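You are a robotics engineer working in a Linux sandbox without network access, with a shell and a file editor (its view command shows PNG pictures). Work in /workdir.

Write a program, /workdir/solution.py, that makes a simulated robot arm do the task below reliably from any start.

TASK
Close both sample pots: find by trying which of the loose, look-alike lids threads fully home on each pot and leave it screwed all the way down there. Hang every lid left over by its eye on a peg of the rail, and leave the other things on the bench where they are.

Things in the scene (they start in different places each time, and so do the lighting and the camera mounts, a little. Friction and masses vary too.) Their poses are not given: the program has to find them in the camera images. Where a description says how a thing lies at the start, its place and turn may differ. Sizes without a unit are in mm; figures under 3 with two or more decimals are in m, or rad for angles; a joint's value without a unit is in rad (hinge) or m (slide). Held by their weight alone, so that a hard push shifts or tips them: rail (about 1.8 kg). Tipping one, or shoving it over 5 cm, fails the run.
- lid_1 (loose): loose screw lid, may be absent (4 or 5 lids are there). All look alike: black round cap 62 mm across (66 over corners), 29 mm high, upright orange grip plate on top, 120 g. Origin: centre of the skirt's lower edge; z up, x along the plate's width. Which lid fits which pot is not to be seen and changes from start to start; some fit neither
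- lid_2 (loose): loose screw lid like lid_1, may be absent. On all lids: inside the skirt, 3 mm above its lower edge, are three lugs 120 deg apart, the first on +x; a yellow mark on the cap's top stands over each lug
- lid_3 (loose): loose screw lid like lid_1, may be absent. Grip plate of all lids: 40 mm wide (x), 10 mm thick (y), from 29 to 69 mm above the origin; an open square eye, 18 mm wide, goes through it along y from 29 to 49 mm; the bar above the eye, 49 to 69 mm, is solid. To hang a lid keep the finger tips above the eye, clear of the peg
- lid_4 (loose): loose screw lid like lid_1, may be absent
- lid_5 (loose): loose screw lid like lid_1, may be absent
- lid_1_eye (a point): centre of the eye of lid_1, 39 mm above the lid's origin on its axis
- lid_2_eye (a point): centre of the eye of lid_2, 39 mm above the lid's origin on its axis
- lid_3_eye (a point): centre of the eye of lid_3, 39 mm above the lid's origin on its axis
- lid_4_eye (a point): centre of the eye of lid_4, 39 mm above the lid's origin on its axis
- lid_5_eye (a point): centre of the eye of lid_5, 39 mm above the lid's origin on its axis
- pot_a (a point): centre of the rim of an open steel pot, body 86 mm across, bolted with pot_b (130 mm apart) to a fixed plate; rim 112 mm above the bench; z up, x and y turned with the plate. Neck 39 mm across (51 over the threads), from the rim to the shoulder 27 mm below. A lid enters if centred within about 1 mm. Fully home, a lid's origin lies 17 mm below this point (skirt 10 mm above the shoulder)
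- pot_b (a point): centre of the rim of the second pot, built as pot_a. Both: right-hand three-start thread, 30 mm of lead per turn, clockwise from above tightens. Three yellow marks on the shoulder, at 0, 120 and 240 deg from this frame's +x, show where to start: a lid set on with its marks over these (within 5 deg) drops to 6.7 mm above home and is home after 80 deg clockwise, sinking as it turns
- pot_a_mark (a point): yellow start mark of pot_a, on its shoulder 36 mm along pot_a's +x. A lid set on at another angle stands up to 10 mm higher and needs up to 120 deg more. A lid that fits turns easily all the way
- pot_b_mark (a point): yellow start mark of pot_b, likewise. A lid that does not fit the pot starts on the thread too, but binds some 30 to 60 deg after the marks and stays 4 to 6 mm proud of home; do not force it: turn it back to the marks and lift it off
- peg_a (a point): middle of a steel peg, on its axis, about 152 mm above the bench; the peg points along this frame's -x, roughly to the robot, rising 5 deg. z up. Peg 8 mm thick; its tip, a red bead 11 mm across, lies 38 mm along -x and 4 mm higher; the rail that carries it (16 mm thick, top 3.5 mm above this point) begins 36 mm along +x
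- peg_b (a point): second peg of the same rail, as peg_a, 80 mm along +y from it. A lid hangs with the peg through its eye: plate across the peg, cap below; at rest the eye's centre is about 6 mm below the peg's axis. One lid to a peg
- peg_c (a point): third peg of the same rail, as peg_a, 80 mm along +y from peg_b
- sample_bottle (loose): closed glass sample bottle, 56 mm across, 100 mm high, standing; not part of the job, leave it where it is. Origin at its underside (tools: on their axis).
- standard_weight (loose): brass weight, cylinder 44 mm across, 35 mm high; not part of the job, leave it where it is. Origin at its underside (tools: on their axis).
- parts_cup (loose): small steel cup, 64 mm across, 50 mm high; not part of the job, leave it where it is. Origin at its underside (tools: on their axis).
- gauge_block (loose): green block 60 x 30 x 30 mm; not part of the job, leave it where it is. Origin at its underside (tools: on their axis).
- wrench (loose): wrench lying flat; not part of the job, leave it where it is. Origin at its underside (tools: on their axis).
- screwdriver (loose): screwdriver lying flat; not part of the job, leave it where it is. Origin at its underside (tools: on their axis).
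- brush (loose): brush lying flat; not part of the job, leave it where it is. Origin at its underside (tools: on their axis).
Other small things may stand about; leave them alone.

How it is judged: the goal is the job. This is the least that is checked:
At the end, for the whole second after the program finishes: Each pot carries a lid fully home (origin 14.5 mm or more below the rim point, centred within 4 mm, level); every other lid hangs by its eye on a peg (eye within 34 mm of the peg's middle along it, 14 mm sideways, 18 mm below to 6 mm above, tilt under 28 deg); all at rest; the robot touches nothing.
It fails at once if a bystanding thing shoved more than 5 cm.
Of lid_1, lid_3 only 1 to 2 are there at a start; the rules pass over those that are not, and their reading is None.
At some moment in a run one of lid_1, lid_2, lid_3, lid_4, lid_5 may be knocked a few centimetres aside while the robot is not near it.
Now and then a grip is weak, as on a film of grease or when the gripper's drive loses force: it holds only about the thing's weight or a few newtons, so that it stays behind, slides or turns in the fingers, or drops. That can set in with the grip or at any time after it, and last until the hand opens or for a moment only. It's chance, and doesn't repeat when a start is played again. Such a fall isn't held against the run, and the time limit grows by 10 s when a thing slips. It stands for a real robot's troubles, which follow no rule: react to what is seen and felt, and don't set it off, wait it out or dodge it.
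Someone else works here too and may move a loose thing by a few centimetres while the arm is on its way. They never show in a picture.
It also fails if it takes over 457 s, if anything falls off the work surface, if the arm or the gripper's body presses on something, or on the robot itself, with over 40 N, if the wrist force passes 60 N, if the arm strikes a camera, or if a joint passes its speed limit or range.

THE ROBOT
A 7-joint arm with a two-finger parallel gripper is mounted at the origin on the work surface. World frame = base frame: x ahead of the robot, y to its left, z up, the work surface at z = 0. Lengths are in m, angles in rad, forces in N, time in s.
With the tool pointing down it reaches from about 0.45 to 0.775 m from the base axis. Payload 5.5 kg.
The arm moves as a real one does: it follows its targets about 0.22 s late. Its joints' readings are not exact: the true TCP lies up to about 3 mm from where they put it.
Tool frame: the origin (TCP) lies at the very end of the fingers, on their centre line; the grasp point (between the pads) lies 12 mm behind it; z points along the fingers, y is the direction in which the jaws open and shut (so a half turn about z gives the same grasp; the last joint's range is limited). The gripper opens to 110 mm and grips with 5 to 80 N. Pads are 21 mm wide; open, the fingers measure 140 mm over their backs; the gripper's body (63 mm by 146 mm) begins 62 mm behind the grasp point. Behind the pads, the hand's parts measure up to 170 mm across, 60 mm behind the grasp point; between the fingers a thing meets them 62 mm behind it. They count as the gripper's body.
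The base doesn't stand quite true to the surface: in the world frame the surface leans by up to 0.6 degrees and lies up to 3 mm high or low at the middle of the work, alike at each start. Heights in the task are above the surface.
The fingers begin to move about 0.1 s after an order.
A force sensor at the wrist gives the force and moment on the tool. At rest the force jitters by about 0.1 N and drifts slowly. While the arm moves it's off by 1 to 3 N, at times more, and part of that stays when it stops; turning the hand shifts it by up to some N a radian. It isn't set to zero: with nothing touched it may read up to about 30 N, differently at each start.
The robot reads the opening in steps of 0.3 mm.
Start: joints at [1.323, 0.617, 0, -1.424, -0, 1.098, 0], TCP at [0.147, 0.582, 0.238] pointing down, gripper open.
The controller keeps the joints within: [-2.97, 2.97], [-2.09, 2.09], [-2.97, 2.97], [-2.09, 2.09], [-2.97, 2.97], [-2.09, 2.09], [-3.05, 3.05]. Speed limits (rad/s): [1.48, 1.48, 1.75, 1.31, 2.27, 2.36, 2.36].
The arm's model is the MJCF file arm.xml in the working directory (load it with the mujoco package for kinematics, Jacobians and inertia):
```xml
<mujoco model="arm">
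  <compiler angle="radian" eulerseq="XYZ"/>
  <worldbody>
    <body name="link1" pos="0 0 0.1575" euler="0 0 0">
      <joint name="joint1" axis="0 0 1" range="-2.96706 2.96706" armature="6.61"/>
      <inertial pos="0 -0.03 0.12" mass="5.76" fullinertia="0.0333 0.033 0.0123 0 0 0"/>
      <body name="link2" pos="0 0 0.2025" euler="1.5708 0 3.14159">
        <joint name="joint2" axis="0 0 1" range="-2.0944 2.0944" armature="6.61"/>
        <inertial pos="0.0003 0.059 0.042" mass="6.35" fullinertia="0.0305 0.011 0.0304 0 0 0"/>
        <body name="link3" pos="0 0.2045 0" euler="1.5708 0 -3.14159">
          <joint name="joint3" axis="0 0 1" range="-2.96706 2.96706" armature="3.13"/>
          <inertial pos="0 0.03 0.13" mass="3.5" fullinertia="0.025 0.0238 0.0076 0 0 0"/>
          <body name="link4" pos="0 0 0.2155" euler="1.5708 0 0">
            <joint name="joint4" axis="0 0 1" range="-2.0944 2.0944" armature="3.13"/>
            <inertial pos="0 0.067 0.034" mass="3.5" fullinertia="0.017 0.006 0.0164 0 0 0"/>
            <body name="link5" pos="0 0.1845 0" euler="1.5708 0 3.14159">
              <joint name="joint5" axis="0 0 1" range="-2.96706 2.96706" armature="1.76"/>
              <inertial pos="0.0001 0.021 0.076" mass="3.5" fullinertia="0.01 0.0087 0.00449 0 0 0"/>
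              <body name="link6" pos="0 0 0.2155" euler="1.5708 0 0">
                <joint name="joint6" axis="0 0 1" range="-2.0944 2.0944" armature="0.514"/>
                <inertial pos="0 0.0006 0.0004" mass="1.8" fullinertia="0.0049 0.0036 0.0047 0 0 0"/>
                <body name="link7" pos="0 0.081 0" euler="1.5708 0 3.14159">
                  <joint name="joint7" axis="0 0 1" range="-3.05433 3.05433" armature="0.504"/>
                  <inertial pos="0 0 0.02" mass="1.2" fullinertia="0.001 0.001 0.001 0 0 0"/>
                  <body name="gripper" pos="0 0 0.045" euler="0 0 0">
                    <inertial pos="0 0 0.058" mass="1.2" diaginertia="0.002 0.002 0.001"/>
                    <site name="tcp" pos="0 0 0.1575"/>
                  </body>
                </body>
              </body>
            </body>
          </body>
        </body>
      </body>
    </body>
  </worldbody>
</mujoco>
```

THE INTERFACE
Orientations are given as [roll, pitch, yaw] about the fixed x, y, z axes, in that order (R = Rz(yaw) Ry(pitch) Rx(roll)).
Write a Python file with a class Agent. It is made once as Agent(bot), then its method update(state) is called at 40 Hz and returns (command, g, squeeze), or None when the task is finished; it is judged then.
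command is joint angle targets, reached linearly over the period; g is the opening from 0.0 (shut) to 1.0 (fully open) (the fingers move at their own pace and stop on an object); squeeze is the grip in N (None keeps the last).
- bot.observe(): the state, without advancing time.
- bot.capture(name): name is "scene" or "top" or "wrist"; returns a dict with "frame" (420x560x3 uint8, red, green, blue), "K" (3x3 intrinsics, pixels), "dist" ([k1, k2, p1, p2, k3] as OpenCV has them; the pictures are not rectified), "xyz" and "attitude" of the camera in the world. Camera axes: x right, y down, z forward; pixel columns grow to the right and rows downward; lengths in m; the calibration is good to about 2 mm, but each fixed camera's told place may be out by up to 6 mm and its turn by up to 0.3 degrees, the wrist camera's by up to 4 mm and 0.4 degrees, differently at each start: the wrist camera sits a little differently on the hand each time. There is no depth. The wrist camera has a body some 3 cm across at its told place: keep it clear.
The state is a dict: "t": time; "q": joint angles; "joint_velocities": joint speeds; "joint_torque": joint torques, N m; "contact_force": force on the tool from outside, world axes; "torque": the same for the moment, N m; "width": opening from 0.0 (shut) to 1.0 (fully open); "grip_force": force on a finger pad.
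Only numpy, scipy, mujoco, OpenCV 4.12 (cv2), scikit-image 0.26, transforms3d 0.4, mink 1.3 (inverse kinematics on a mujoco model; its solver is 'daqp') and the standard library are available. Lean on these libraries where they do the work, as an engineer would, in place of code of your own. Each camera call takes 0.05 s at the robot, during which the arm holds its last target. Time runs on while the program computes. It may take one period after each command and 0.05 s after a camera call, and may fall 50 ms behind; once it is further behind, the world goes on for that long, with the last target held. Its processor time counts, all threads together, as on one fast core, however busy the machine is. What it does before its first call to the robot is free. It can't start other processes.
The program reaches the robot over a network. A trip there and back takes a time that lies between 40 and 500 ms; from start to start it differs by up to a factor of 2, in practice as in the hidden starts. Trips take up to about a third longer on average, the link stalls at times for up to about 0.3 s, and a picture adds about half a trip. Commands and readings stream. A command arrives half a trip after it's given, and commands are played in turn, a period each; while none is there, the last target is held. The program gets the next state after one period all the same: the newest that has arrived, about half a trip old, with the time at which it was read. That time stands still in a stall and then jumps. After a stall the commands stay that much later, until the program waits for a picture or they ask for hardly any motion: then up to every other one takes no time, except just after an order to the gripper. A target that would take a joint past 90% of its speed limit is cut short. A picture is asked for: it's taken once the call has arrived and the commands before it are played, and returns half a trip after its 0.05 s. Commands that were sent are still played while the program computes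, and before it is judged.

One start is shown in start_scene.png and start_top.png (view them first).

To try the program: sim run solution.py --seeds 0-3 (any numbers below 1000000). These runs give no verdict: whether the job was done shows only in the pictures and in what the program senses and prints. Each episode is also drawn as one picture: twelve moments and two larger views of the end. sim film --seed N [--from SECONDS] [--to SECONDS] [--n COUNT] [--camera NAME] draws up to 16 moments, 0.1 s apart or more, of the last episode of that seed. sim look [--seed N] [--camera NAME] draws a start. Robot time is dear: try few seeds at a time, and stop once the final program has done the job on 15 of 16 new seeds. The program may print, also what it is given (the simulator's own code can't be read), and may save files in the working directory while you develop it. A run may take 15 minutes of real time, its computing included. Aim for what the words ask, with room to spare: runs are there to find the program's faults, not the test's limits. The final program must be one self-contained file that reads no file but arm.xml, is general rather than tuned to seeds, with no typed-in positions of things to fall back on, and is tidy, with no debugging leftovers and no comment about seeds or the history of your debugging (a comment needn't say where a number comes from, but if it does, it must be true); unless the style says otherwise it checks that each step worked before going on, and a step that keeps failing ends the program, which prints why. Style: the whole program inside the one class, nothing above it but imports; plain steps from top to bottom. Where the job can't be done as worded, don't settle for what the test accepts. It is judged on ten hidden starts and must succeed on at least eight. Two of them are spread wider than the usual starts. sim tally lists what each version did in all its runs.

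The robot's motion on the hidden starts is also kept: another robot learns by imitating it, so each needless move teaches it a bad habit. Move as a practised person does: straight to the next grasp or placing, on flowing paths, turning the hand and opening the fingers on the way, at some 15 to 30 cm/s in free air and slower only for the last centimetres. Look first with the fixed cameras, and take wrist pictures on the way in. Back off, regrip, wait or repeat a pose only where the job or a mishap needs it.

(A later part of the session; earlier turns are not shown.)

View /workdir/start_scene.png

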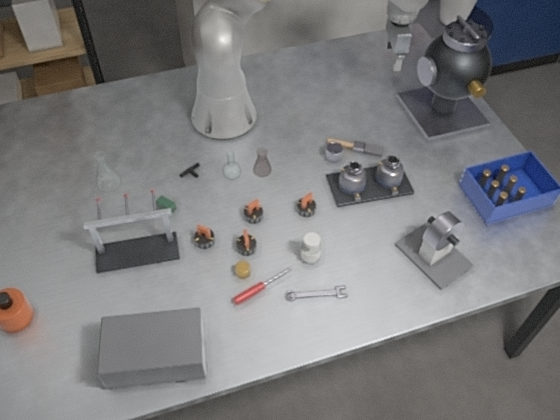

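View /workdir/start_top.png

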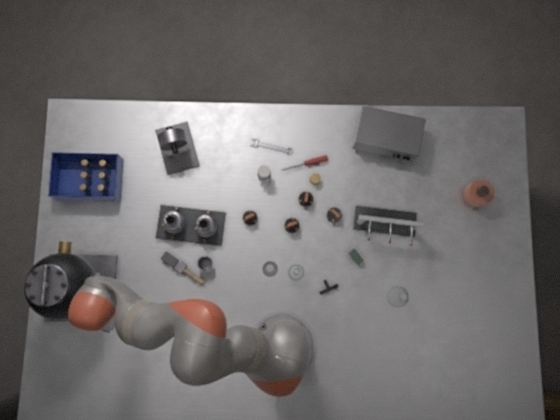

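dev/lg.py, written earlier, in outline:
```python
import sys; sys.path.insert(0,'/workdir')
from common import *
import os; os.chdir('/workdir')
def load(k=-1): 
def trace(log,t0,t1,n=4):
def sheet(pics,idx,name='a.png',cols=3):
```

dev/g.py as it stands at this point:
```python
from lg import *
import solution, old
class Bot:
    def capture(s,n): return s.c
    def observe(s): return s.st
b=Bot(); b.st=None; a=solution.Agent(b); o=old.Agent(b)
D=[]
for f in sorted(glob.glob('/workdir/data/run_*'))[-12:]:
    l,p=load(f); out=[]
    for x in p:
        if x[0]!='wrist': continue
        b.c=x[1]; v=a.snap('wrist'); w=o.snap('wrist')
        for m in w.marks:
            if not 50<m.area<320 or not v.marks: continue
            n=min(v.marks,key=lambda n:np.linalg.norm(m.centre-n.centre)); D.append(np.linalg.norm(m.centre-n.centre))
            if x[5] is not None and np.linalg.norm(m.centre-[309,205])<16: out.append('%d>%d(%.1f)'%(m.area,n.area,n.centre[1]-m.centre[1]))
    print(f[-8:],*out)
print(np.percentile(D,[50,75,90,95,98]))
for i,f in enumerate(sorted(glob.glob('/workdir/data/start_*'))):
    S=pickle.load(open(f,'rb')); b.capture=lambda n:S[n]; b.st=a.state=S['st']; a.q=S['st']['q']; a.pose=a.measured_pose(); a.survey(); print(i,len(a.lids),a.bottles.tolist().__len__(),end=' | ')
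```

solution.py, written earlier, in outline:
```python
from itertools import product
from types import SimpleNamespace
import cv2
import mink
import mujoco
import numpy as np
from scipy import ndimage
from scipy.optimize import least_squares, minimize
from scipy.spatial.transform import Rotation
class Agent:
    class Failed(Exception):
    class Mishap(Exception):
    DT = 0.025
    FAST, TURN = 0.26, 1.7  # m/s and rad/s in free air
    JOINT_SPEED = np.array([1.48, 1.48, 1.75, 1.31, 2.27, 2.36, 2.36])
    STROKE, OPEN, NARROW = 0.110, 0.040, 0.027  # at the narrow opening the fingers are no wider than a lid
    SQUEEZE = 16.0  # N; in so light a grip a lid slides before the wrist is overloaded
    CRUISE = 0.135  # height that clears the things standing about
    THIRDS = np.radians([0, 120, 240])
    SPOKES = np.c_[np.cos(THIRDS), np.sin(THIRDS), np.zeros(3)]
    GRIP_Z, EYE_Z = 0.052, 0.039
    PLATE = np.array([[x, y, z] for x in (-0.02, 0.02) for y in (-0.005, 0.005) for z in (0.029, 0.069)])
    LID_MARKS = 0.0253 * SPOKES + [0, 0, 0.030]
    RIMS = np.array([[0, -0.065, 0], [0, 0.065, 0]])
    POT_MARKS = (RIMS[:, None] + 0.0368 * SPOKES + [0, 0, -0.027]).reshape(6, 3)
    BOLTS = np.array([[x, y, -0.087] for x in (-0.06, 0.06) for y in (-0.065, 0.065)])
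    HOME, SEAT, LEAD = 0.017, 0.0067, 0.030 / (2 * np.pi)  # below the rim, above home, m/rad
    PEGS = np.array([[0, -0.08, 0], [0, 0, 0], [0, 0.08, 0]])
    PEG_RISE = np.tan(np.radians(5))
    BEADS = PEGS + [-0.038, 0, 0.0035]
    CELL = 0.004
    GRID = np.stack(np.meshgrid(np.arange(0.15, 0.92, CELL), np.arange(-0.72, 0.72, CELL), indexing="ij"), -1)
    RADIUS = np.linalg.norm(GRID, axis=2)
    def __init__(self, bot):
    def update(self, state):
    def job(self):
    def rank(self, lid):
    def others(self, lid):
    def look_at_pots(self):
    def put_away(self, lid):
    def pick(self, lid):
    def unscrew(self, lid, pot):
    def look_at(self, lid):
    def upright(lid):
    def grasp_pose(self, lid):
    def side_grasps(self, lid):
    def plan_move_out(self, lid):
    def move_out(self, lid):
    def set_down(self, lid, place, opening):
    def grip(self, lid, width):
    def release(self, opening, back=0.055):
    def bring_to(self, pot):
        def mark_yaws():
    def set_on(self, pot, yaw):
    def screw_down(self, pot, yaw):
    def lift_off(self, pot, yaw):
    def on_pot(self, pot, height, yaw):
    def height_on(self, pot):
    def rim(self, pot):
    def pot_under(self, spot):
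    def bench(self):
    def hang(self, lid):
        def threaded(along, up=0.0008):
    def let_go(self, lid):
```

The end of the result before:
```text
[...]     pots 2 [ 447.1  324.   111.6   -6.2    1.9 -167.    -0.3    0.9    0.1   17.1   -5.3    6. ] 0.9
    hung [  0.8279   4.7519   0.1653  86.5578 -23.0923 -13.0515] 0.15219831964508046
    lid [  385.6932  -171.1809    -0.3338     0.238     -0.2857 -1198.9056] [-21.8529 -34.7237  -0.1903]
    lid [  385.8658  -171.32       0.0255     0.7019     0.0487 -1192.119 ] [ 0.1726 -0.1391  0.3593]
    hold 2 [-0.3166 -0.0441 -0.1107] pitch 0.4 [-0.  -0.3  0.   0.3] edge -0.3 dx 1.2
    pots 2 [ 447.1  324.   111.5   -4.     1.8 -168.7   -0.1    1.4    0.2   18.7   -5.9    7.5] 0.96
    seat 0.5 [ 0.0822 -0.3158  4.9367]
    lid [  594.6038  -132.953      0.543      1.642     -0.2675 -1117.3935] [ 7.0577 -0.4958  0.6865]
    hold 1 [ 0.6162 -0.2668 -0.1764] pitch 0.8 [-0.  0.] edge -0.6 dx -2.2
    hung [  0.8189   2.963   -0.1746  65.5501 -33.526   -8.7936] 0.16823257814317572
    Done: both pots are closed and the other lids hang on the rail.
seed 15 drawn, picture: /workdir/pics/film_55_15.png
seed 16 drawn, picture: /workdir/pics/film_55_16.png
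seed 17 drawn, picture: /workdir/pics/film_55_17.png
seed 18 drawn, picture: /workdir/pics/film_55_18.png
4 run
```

```bash
cd /workdir/dev && python -c "
from lg import *
l,p=load('011b'); trace(l,13,20.2,6); print()
l,p=load('a773'); trace(l,24,30.5,8); print([(i,round(x[4],1),x[3][4:]) for i,x in enumerate(p[:12])]); sheet(p,[4,6,7,8,9,10])
"
```

View /workdir/pics/a.png

```text
 13.03 cmd  -0.0  -0.0  11.8 a  0.0 | meas  -0.0  -0.0  18.3 a -0.0 | F   0.0   0.0   0.0 M  0.000  0.000  0.000 w 9.9 g 16 put_away/set_on/step
 13.18 cmd  -0.0  -0.0  10.1 a  0.0 | meas  -0.0  -0.0  16.6 a  0.0 | F   0.1  -0.0   0.0 M  0.004 -0.009  0.008 w 9.9 g 16 put_away/set_on/step
 13.33 cmd  -0.0  -0.0   9.2 a  0.0 | meas  -0.0  -0.0  14.7 a -0.0 | F  -0.1  -0.5  -0.6 M  0.028 -0.008  0.010 w 9.9 g 16 put_away/set_on/step
 13.47 cmd  -0.0  -0.0   8.7 a  0.0 | meas  -0.0  -0.0  13.1 a  0.0 | F  -0.2  -0.0  -0.6 M  0.004 -0.008  0.005 w 9.9 g 16 put_away/set_on/step
 13.62 cmd  -0.0  -0.0   8.3 a  0.0 | meas  -0.0  -0.0  11.2 a -0.0 | F  -0.3  -0.1  -0.1 M  0.005 -0.016 -0.006 w 9.9 g 16 put_away/set_on/step
 13.78 cmd  -0.0  -0.0   7.8 a  0.0 | meas  -0.1  -0.0   9.9 a -0.0 | F  -0.2  -0.3  -0.8 M  0.020 -0.009 -0.005 w 9.9 g 16 put_away/set_on/step
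 13.93 cmd  -0.0  -0.0   7.4 a  0.0 | meas  -0.0  -0.0   9.0 a  0.0 | F  -0.3  -0.0  -0.6 M  0.019 -0.017 -0.007 w 9.9 g 16 put_away/set_on/step
 14.07 cmd  -0.0  -0.0   7.2 a  0.7 | meas   0.0   0.0   6.5 a -0.0 | F  -0.7  -0.1   4.4 M -0.025  0.103  0.000 w 9.9 g 16 put_away/screw_down/step
 14.22 cmd   0.0   0.0   6.9 a  4.9 | meas   0.1   0.1   6.3 a  0.0 | F  -1.6  -0.8  11.2 M -0.128  0.319 -0.017 w 9.9 g 16 put_away/screw_down/step
 14.38 cmd   0.0   0.0   6.5 a  9.1 | meas   0.3   0.1   6.1 a  0.0 | F  -2.2  -1.1  16.9 M -0.241  0.511 -0.015 w 9.9 g 16 put_away/screw_down/step
 14.52 cmd   0.0   0.0   6.2 a 13.3 | meas   0.1   0.0   6.6 a  1.4 | F  -0.1  -0.1   1.8 M -0.018 -0.006  0.016 w 9.9 g 16 put_away/screw_down/step
 14.68 cmd   0.0   0.0   5.8 a 17.5 | meas  -0.0  -0.0   6.7 a  5.2 | F   0.0  -0.2  -0.1 M  0.014 -0.008  0.003 w 9.9 g 16 put_away/screw_down/step
 14.83 cmd   0.0   0.0   5.5 a 21.7 | meas  -0.0  -0.0   6.4 a  9.3 | F   0.4  -0.1  -0.0 M  0.011  0.019  0.030 w 9.9 g 16 put_away/screw_down/step
 14.97 cmd   0.0   0.0   5.1 a 25.9 | meas  -0.0  -0.0   6.1 a 13.2 | F   0.4  -0.6  -0.5 M  0.028  0.012  0.016 w 9.9 g 16 put_away/screw_down/step
 15.12 cmd   0.0   0.0   4.8 a 30.1 | meas   0.0  -0.0   5.8 a 17.4 | F   0.8  -0.1   1.5 M -0.036 -0.045  0.024 w 9.9 g 16 put_away/screw_down/step
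 15.28 cmd  -0.0  -0.0   5.8 a 33.9 | meas   0.1   0.0   5.6 a 21.6 | F   0.0  -0.7   5.9 M -0.111  0.005  0.065 w 9.9 g 16 put_away/screw_down/step
 15.43 cmd   0.0   0.0   5.8 a 36.0 | meas   0.2   0.0   5.4 a 26.0 | F  -0.1  -1.8  11.7 M -0.211  0.089  0.109 w 9.9 g 16 put_away/screw_down/step
 15.58 cmd   0.0   0.0   5.8 a 38.1 | meas   0.3   0.1   5.3 a 30.1 | F  -0.5  -1.7  14.6 M -0.183  0.145  0.151 w 9.9 g 16 put_away/screw_down/step
 15.73 cmd   0.0   0.0   5.8 a 40.2 | meas   0.2   0.1   5.6 a 33.4 | F   0.6  -0.5   4.1 M  0.023 -0.121  0.065 w 9.9 g 16 put_away/screw_down/step
 15.88 cmd   0.0   0.0   5.8 a 42.3 | meas   0.1   0.0   5.8 a 35.9 | F   0.3   0.3   1.4 M  0.075 -0.040  0.056 w 9.9 g 16 put_away/screw_down/step
 16.02 cmd   0.0   0.0   5.8 a 44.4 | meas  -0.0   0.0   5.8 a 37.9 | F  -0.4  -0.5   0.6 M  0.114  0.057  0.088 w 9.9 g 16 put_away/screw_down/step
 16.16 cmd   0.0   0.0   5.8 a 46.5 | meas  -0.1   0.0   5.8 a 39.7 | F  -0.3   0.2  -0.8 M  0.165  0.065  0.110 w 9.9 g 16 put_away/screw_down/step
 16.32 cmd   0.0   0.0   5.8 a 48.6 | meas  -0.1   0.0   5.7 a 42.0 | F   0.5   0.9  -2.6 M  0.236  0.073  0.165 w 9.9 g 16 put_away/screw_down/step
 16.48 cmd   0.0   0.0   5.8 a 50.7 | meas  -0.1   0.0   5.6 a 44.1 | F   0.5   0.9  -4.4 M  0.286 -0.008  0.204 w 9.9 g 16 put_away/screw_down/step
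 16.62 cmd   0.0  -0.0   5.8 a 50.9 | meas  -0.2   0.0   5.6 a 46.1 | F   0.6   0.9  -6.0 M  0.315 -0.056  0.262 w 9.9 g 16 put_away/lift_off/step
 16.76 cmd   0.0   0.0   5.8 a 46.3 | meas  -0.2   0.0   5.5 a 48.1 | F   1.0   0.8  -7.2 M  0.310 -0.142  0.339 w 9.9 g 16 put_away/lift_off/step
 16.92 cmd   0.0   0.0   5.8 a 38.1 | meas  -0.2  -0.0   5.5 a 50.2 | F   1.5   0.5  -8.9 M  0.312 -0.217  0.401 w 9.9 g 16 put_away/lift_off/step
 17.06 cmd   0.0   0.0   5.8 a 27.6 | meas  -0.2  -0.0   5.5 a 49.8 | F   1.7   1.4  -9.0 M  0.380 -0.187  0.115 w 9.9 g 16 put_away/lift_off/step
 17.23 cmd   0.0   0.0   6.3 a 16.7 | meas  -0.2  -0.1   5.6 a 45.0 | F  -0.4  -0.7  -2.9 M -0.071  0.166 -0.029 w 9.9 g 16 put_away/lift_off/step
 17.38 cmd   0.0   0.0   7.1 a  7.5 | meas  -0.0  -0.1   5.8 a 37.4 | F  -0.7  -1.0   1.9 M -0.033  0.099  0.009 w 9.9 g 16 put_away/lift_off/step
 17.52 cmd   0.0   0.0   7.6 a  1.6 | meas  -0.0   0.0   5.9 a 27.5 | F  -0.3  -0.5   0.1 M  0.052  0.088  0.020 w 9.9 g 16 put_away/lift_off/step
 17.68 cmd   0.0  -0.0   7.7 a  0.0 | meas  -0.0  -0.0   6.4 a 16.8 | F  -0.3   0.4  -0.1 M  0.018  0.020  0.032 w 9.9 g 16 put_away/lift_off/wait
 17.80 cmd   0.0   0.0   7.7 a  0.0 | meas  -0.0  -0.0   6.9 a  9.8 | F   0.0   0.1  -0.6 M  0.007 -0.007  0.010 w 9.9 g 16 put_away/lift_off/move/step
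 17.97 cmd  -0.0  -0.0   8.6 a -0.0 | meas  -0.0  -0.0   7.4 a  3.1 | F  -0.2   0.2   0.2 M  0.004 -0.007  0.020 w 9.9 g 16 put_away/lift_off/move/step
 18.12 cmd  -0.0  -0.0  12.2 a -0.0 | meas  -0.0  -0.0   7.6 a  0.7 | F  -0.1  -0.4  -0.0 M -0.008 -0.005  0.002 w 9.9 g 16 put_away/lift_off/move/step
 18.27 cmd  -0.0  -0.0  19.7 a  0.0 | meas  -0.0  -0.0   7.7 a  0.2 | F  -0.0  -0.3  -0.4 M  0.002 -0.005  0.011 w 9.9 g 16 put_away/lift_off/move/step
 18.43 cmd  -0.0  -0.0  33.2 a  0.0 | meas  -0.1  -0.0   9.1 a  0.0 | F   0.3  -0.4  -1.0 M  0.015 -0.005  0.003 w 9.9 g 16 put_away/lift_off/move/step
 18.57 cmd  -0.0  -0.0  43.4 a  0.0 | meas  -0.1  -0.0  12.6 a  0.0 | F  -0.2  -0.1  -1.0 M  0.005 -0.004  0.009 w 9.9 g 16 put_away/lift_off/move/step
 18.73 cmd   0.0   0.0  45.0 a  0.0 | meas  -0.1  -0.0  20.3 a  0.0 | F   0.2  -0.2  -1.1 M  0.014 -0.007  0.008 w 9.9 g 16 put_away/bring_to/travel/move/step
 18.88 cmd   1.4   7.5  45.0 a  0.0 | meas   0.0   0.0  32.1 a  0.0 | F  -1.0   0.2  -0.5 M  0.014 -0.011  0.001 w 9.9 g 16 put_away/bring_to/travel/move/step
 19.00 cmd   5.6  30.8  45.0 a  0.0 | meas   0.1   0.0  39.8 a  0.0 | F  -0.2  -0.5   0.3 M  0.010 -0.008  0.008 w 9.9 g 16 put_away/bring_to/travel/move/step
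 19.18 cmd   7.0  38.3  45.0 a  0.0 | meas   0.3   1.3  44.0 a  0.0 | F   0.2  -1.7  -0.3 M -0.069  0.008  0.017 w 9.9 g 16 put_away/bring_to/travel/move/step
 19.32 cmd   7.0  38.4  45.0 a  0.0 | meas   2.4  12.3  44.8 a  0.0 | F  -0.3  -0.6  -0.3 M -0.057 -0.006  0.010 w 9.9 g 16 put_away/bring_to/look/wait
 19.84 cmd   8.6  39.2  53.6 a  0.0 | meas   8.6  39.4  53.5 a -0.0 | F  -0.1   0.1  -0.4 M  0.009 -0.008  0.003 w 9.9 g 16 let_go/travel/move/step
 19.98 cmd   6.8  24.2  52.4 a  0.0 | meas   8.6  39.7  53.5 a -0.0 | F   0.0  -0.0  -0.5 M  0.013 -0.002  0.009 w 9.9 g 16 let_go/travel/move/step
 20.14 cmd   2.5 -11.7  49.7 a  0.0 | meas   8.7  39.7  53.5 a -0.0 | F   0.1   0.2  -0.6 M  0.019 -0.009  0.013 w 9.9 g 16 let_go/travel/move/step

 24.00 cmd  -0.0  -0.0  12.4 a  0.0 | meas  -0.0  -0.0  19.8 a  0.0 | F   0.0   0.0   0.0 M  0.000  0.000  0.000 w 9.9 g 16 put_away/set_on/step
 24.21 cmd  -0.0  -0.0  10.1 a  0.0 | meas  -0.0  -0.0  17.6 a  0.0 | F  -0.1   0.1   0.0 M  0.006 -0.002  0.008 w 9.9 g 16 put_away/set_on/step
 24.37 cmd  -0.0  -0.0   9.0 a  0.0 | meas  -0.0  -0.0  15.8 a  0.0 | F  -0.2   0.1   0.0 M  0.011 -0.007  0.004 w 9.9 g 16 put_away/set_on/step
 24.60 cmd  -0.0  -0.0   8.4 a  0.0 | meas  -0.0  -0.0  13.0 a -0.0 | F  -0.6  -0.2  -0.1 M -0.000  0.003 -0.002 w 9.9 g 16 put_away/set_on/step
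 24.80 cmd  -0.0  -0.0   7.8 a  0.0 | meas  -0.0  -0.0  10.7 a  0.0 | F  -0.2   0.0   0.4 M -0.000 -0.009  0.000 w 9.9 g 16 put_away/set_on/step
 25.00 cmd  -0.0  -0.0   7.2 a  0.0 | meas  -0.0  -0.0   9.3 a -0.0 | F   0.2  -0.0   0.2 M  0.008 -0.011 -0.004 w 9.9 g 16 put_away/set_on/step
 25.21 cmd  -0.0  -0.0   6.6 a  0.0 | meas  -0.0  -0.0   8.5 a  0.0 | F  -0.0   0.2   0.2 M -0.003 -0.008  0.013 w 9.9 g 16 put_away/set_on/step
 25.40 cmd  -0.0  -0.0   6.0 a  0.0 | meas  -0.0  -0.0   8.0 a  0.0 | F  -0.4   0.4   1.8 M -0.017  0.014  0.013 w 9.9 g 16 put_away/set_on/step
 25.61 cmd   0.0   0.0   7.0 a  3.5 | meas   0.1   0.1   6.3 a  0.0 | F  -1.8  -0.6  12.1 M -0.209  0.298 -0.014 w 9.9 g 16 put_away/screw_down/step
 25.80 cmd   0.0   0.0   6.5 a  9.1 | meas   0.3   0.1   6.0 a  0.0 | F  -3.0  -1.1  22.9 M -0.347  0.588 -0.061 w 9.9 g 16 put_away/screw_down/step
 25.98 cmd   0.0   0.0   6.1 a 14.7 | meas   0.4   0.3   5.7 a  0.0 | F  -4.6  -0.4  30.4 M -0.147  0.863 -0.083 w 9.9 g 16 put_away/screw_down/step
 26.20 cmd   0.0   0.0   5.6 a 20.3 | meas   0.0   0.0   6.5 a  2.6 | F  -0.8   0.6   0.5 M -0.006 -0.008  0.011 w 9.9 g 16 put_away/screw_down/step
 26.41 cmd   0.0   0.0   5.1 a 25.9 | meas  -0.0  -0.0   6.5 a  7.9 | F  -0.1  -0.3   0.1 M  0.001 -0.005 -0.002 w 9.9 g 16 put_away/screw_down/step
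 26.58 cmd   0.0   0.0   4.7 a 31.5 | meas  -0.0  -0.0   6.2 a 12.7 | F  -0.9   0.2  -0.3 M -0.003  0.000  0.004 w 9.9 g 16 put_away/screw_down/step
 26.80 cmd   0.0   0.0   4.2 a 37.1 | meas  -0.0   0.0   5.7 a 18.8 | F   0.1   0.5   1.0 M  0.093 -0.024  0.006 w 9.9 g 16 put_away/screw_down/step
 26.98 cmd   0.0   0.0   5.6 a 41.6 | meas   0.1   0.1   5.4 a 23.9 | F  -0.4   0.8   6.8 M  0.100  0.064  0.051 w 9.9 g 16 put_away/screw_down/step
 27.20 cmd   0.0   0.0   5.6 a 44.4 | meas   0.3   0.2   5.1 a 30.0 | F  -1.3  -0.4  14.9 M  0.074  0.192  0.097 w 9.9 g 16 put_away/screw_down/step
 27.35 cmd   0.0   0.0   5.6 a 47.2 | meas   0.4   0.3   5.0 a 34.2 | F  -1.9   0.5  21.1 M  0.157  0.234  0.148 w 9.9 g 16 put_away/screw_down/step
 27.59 cmd   0.0   0.0   5.6 a 50.0 | meas   0.4   0.3   5.4 a 40.2 | F   1.4   1.8   4.9 M  0.393 -0.336  0.067 w 9.9 g 16 put_away/screw_down/step
 27.80 cmd   0.0   0.0   5.6 a 52.8 | meas   0.0   0.1   5.5 a 43.6 | F   1.0   1.4  -3.6 M  0.339 -0.239  0.137 w 9.9 g 16 put_away/screw_down/step
 27.99 cmd   0.0  -0.0   5.6 a 54.3 | meas  -0.1  -0.0   5.4 a 46.3 | F   1.2   1.6  -8.2 M  0.239 -0.227  0.243 w 9.9 g 16 put_away/lift_off/step
 28.19 cmd   0.0   0.0   5.6 a 48.5 | meas  -0.2  -0.1   5.4 a 49.1 | F   0.9   1.4 -10.7 M  0.197 -0.232  0.328 w 9.9 g 16 put_away/lift_off/step
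 28.38 cmd   0.0   0.0   5.6 a 36.4 | meas  -0.3  -0.1   5.3 a 51.8 | F   1.0   1.1 -12.7 M  0.116 -0.253  0.410 w 10.1 g 16 put_away/lift_off/step
 28.60 cmd   0.0   0.0   5.9 a 21.7 | meas  -0.3  -0.2   5.3 a 53.6 | F   1.1   0.8 -13.8 M  0.091 -0.219  0.405 w 10.1 g 16 put_away/lift_off/step
 28.80 cmd   0.0   0.0   7.0 a  8.7 | meas  -0.2  -0.2   5.3 a 49.6 | F   0.3  -0.7  -9.3 M -0.129 -0.126 -0.140 w 9.9 g 16 put_away/lift_off/step
 28.99 cmd   0.0  -0.0   7.6 a  1.0 | meas  -0.1  -0.2   5.6 a 39.9 | F  -0.5  -0.7   0.5 M -0.296  0.015 -0.043 w 9.9 g 16 put_away/lift_off/step
 29.16 cmd   0.0  -0.0   7.7 a  0.0 | meas   0.0  -0.0   5.7 a 28.6 | F   0.1  -0.5   0.9 M -0.079  0.003 -0.022 w 9.9 g 16 put_away/lift_off/wait
 29.41 cmd  -0.0  -0.0   8.3 a  0.0 | meas  -0.0  -0.0   6.7 a 11.9 | F   0.4  -0.6  -0.4 M  0.010 -0.003 -0.004 w 9.9 g 16 put_away/lift_off/move/step
 29.58 cmd  -0.0  -0.0  13.1 a  0.0 | meas  -0.0  -0.0   7.3 a  4.0 | F  -0.3   0.6  -0.1 M -0.003 -0.004  0.019 w 9.9 g 16 put_away/lift_off/move/step
 29.81 cmd  -0.0  -0.0  26.0 a  0.0 | meas  -0.0  -0.0   7.6 a  0.5 | F  -0.4   0.0  -0.0 M -0.001 -0.001 -0.001 w 9.9 g 16 put_away/lift_off/move/step
 30.01 cmd  -0.0  -0.0  42.4 a  0.0 | meas  -0.1  -0.0   8.3 a  0.1 | F   0.3   0.2  -0.4 M  0.004  0.004  0.004 w 9.9 g 16 put_away/lift_off/move/step
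 30.21 cmd   0.0   0.2  45.0 a  0.0 | meas  -0.1  -0.0  12.3 a  0.0 | F  -0.2  -0.1  -0.3 M  0.007 -0.003  0.009 w 9.9 g 16 put_away/bring_to/travel/move/step
 30.41 cmd   3.2  19.2  45.0 a  0.0 | meas  -0.1  -0.0  23.4 a  0.0 | F  -0.6   0.2  -0.5 M  0.007  0.007 -0.000 w 9.9 g 16 put_away/bring_to/travel/move/step
[(0, 0.4, 'survey'), (1, 1.0, 'survey'), (2, 4.5, 'look_at_pots/look'), (3, 6.6, 'pick/look_at/look'), (4, 11.6, 'put_away/bring_to/look'), (5, 17.3, 'pick/look_at/look'), (6, 21.2, 'put_away/bring_to/look'), (7, 31.4, 'put_away/bring_to/look'), (8, 37.5, 'pick/look_at/look'), (9, 41.7, 'pick/look_at/look'), (10, 46.6, 'put_away/bring_to/look'), (11, 59.6, 'pick/look_at/look')]
```

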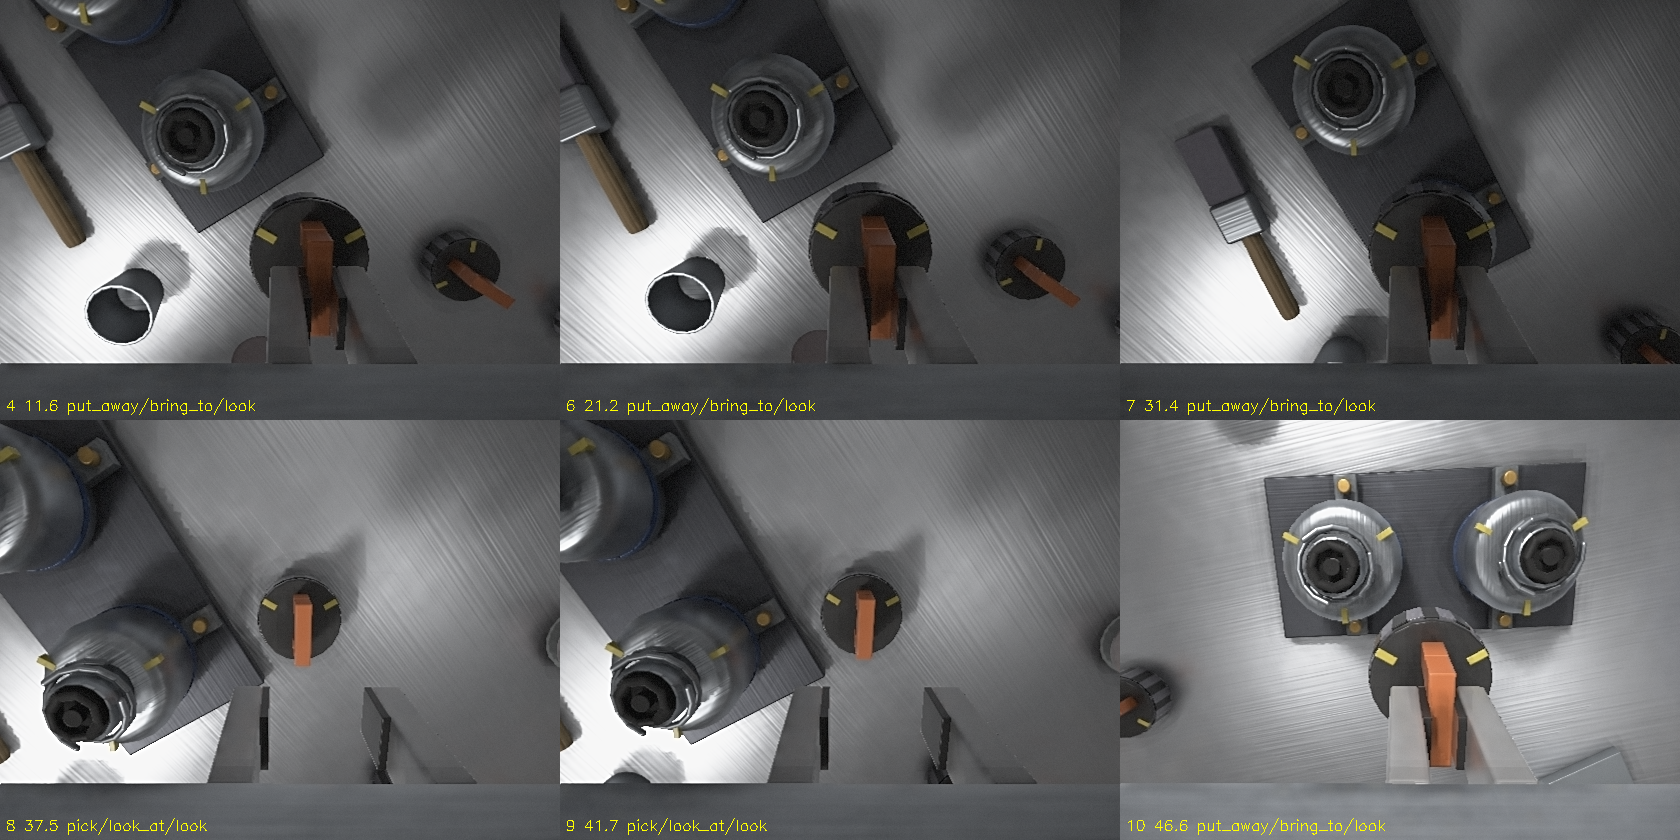

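```bash
cd /workdir/dev && cat > g.py <<'E'
from lg import *
import solution
class Bot:
    def capture(s,n): return s.c
    def observe(s): return None
b=Bot(); a=solution.Agent(b); ims=[]
for f in sorted(glob.glob('/workdir/data/run_*'))[-16:]:
    l,p=load(f); out=[]; a.state=l[0]['st']; c=p[0][1]; mount=np.linalg.inv(a.tool(a.measured_pose()))@a.frame(c['xyz'],*c['attitude'])
    for x in p:
        if x[0]!='wrist' or x[5] is None: continue
        b.c=x[1]; v=a.snap('wrist'); a.camera_fix=x[6]; g=v.told@np.linalg.inv(mount)@x[5]
        pr=[(j,m) for j,m in a.pair_up(v,v.marks,a.apply(g,a.LID_MARKS),0.011,(30,90)) if a.apply(x[5],a.LID_MARKS[j])[0]<0]
        z=a.apply(g,a.LID_MARKS)[0,2]
        def ln(m): return np.sqrt(12*np.linalg.eigvalsh(np.cov(m.pixels.T))[1])
        out.append('/'.join('%.0f(%.0f)'%(a.locate(v,m,z)[1],ln(m)) for j,m in pr))
        if f[-8:-4]=='011b' and len(ims)<3: ims.append(cv2.resize(x[1]['frame'][160:370,220:420],None,fx=2.5,fy=2.5))
    print(f[-8:-4],*out)
save('a.png',np.hstack(ims))
E
python g.py
```

View /workdir/pics/a.png

```text
938e 38(20)/37(19) 39(19)/37(19) 42(20)/38(19) 42(20) 42(20) 38(19) 37(19)/37(19) 39(20)
1eb4 46(20)
f407 39(20)/42(20) 39(20)/43(20) 42(21)/42(20) 45(20) 38(20)/42(20)
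35a8 41(20) 39(19) 38(19) 43(21)/43(20) 43(21)/42(20) 42(20)/43(20) 43(20)/44(20) 44(21)/43(20) 43(21)/41(20)
f5c4 40(19) 38(19)/42(20) 39(19)/44(20) 40(20)/45(20) 45(19) 43(19) 45(20)/44(20) 43(20)/42(20)
ce33 38(19) 42(20)/41(20) 44(20)/43(20) 44(20)/42(19) 41(20) 40(20)/40(20) 41(20)/40(20) 38(20) 40(21)/40(20) 41(20)
5403 40(20)/40(20) 40(20)/39(20) 41(21)/42(20) 38(20)/44(21) 38(20)/45(21) 40(20)/45(21) 47(20)
44ef 44(20)
a623
7c9c 44(20) 44(21)/42(20) 44(21)/42(20) 39(20)/43(20) 39(20)/45(20) 40(20)
e246 41(19) 45(20) 45(20) 44(20) 43(20) 41(20)/43(20) 41(19) 40(20)/41(20) 37(20)/43(20)
d6fa 39(20)/43(20) 39(20)/39(20) 40(20)/40(20) 39(19)
cd17 38(19) 40(19) 40(19) 43(20) 44(20) 45(20) 41(19) 43(20) 45(20) 43(20)
f3d5 39(19) 40(19) 40(19) 41(20) 38(18) 40(20)/40(20) 40(20)/41(20) 36(18) 38(19) 38(18)
011b 37(20)/42(20) 53(30)/44(21) 42(22)/44(21) 41(20) 37(19) 42(21)/41(20) 42(21)/42(20) 39(20)
a773 37(19)/40(20) 39(20)/43(20) 52(27)/44(21) 39(20)/45(21) 43(21)/41(20) 41(21)/41(20) 42(20)/43(21) 37(19)
```

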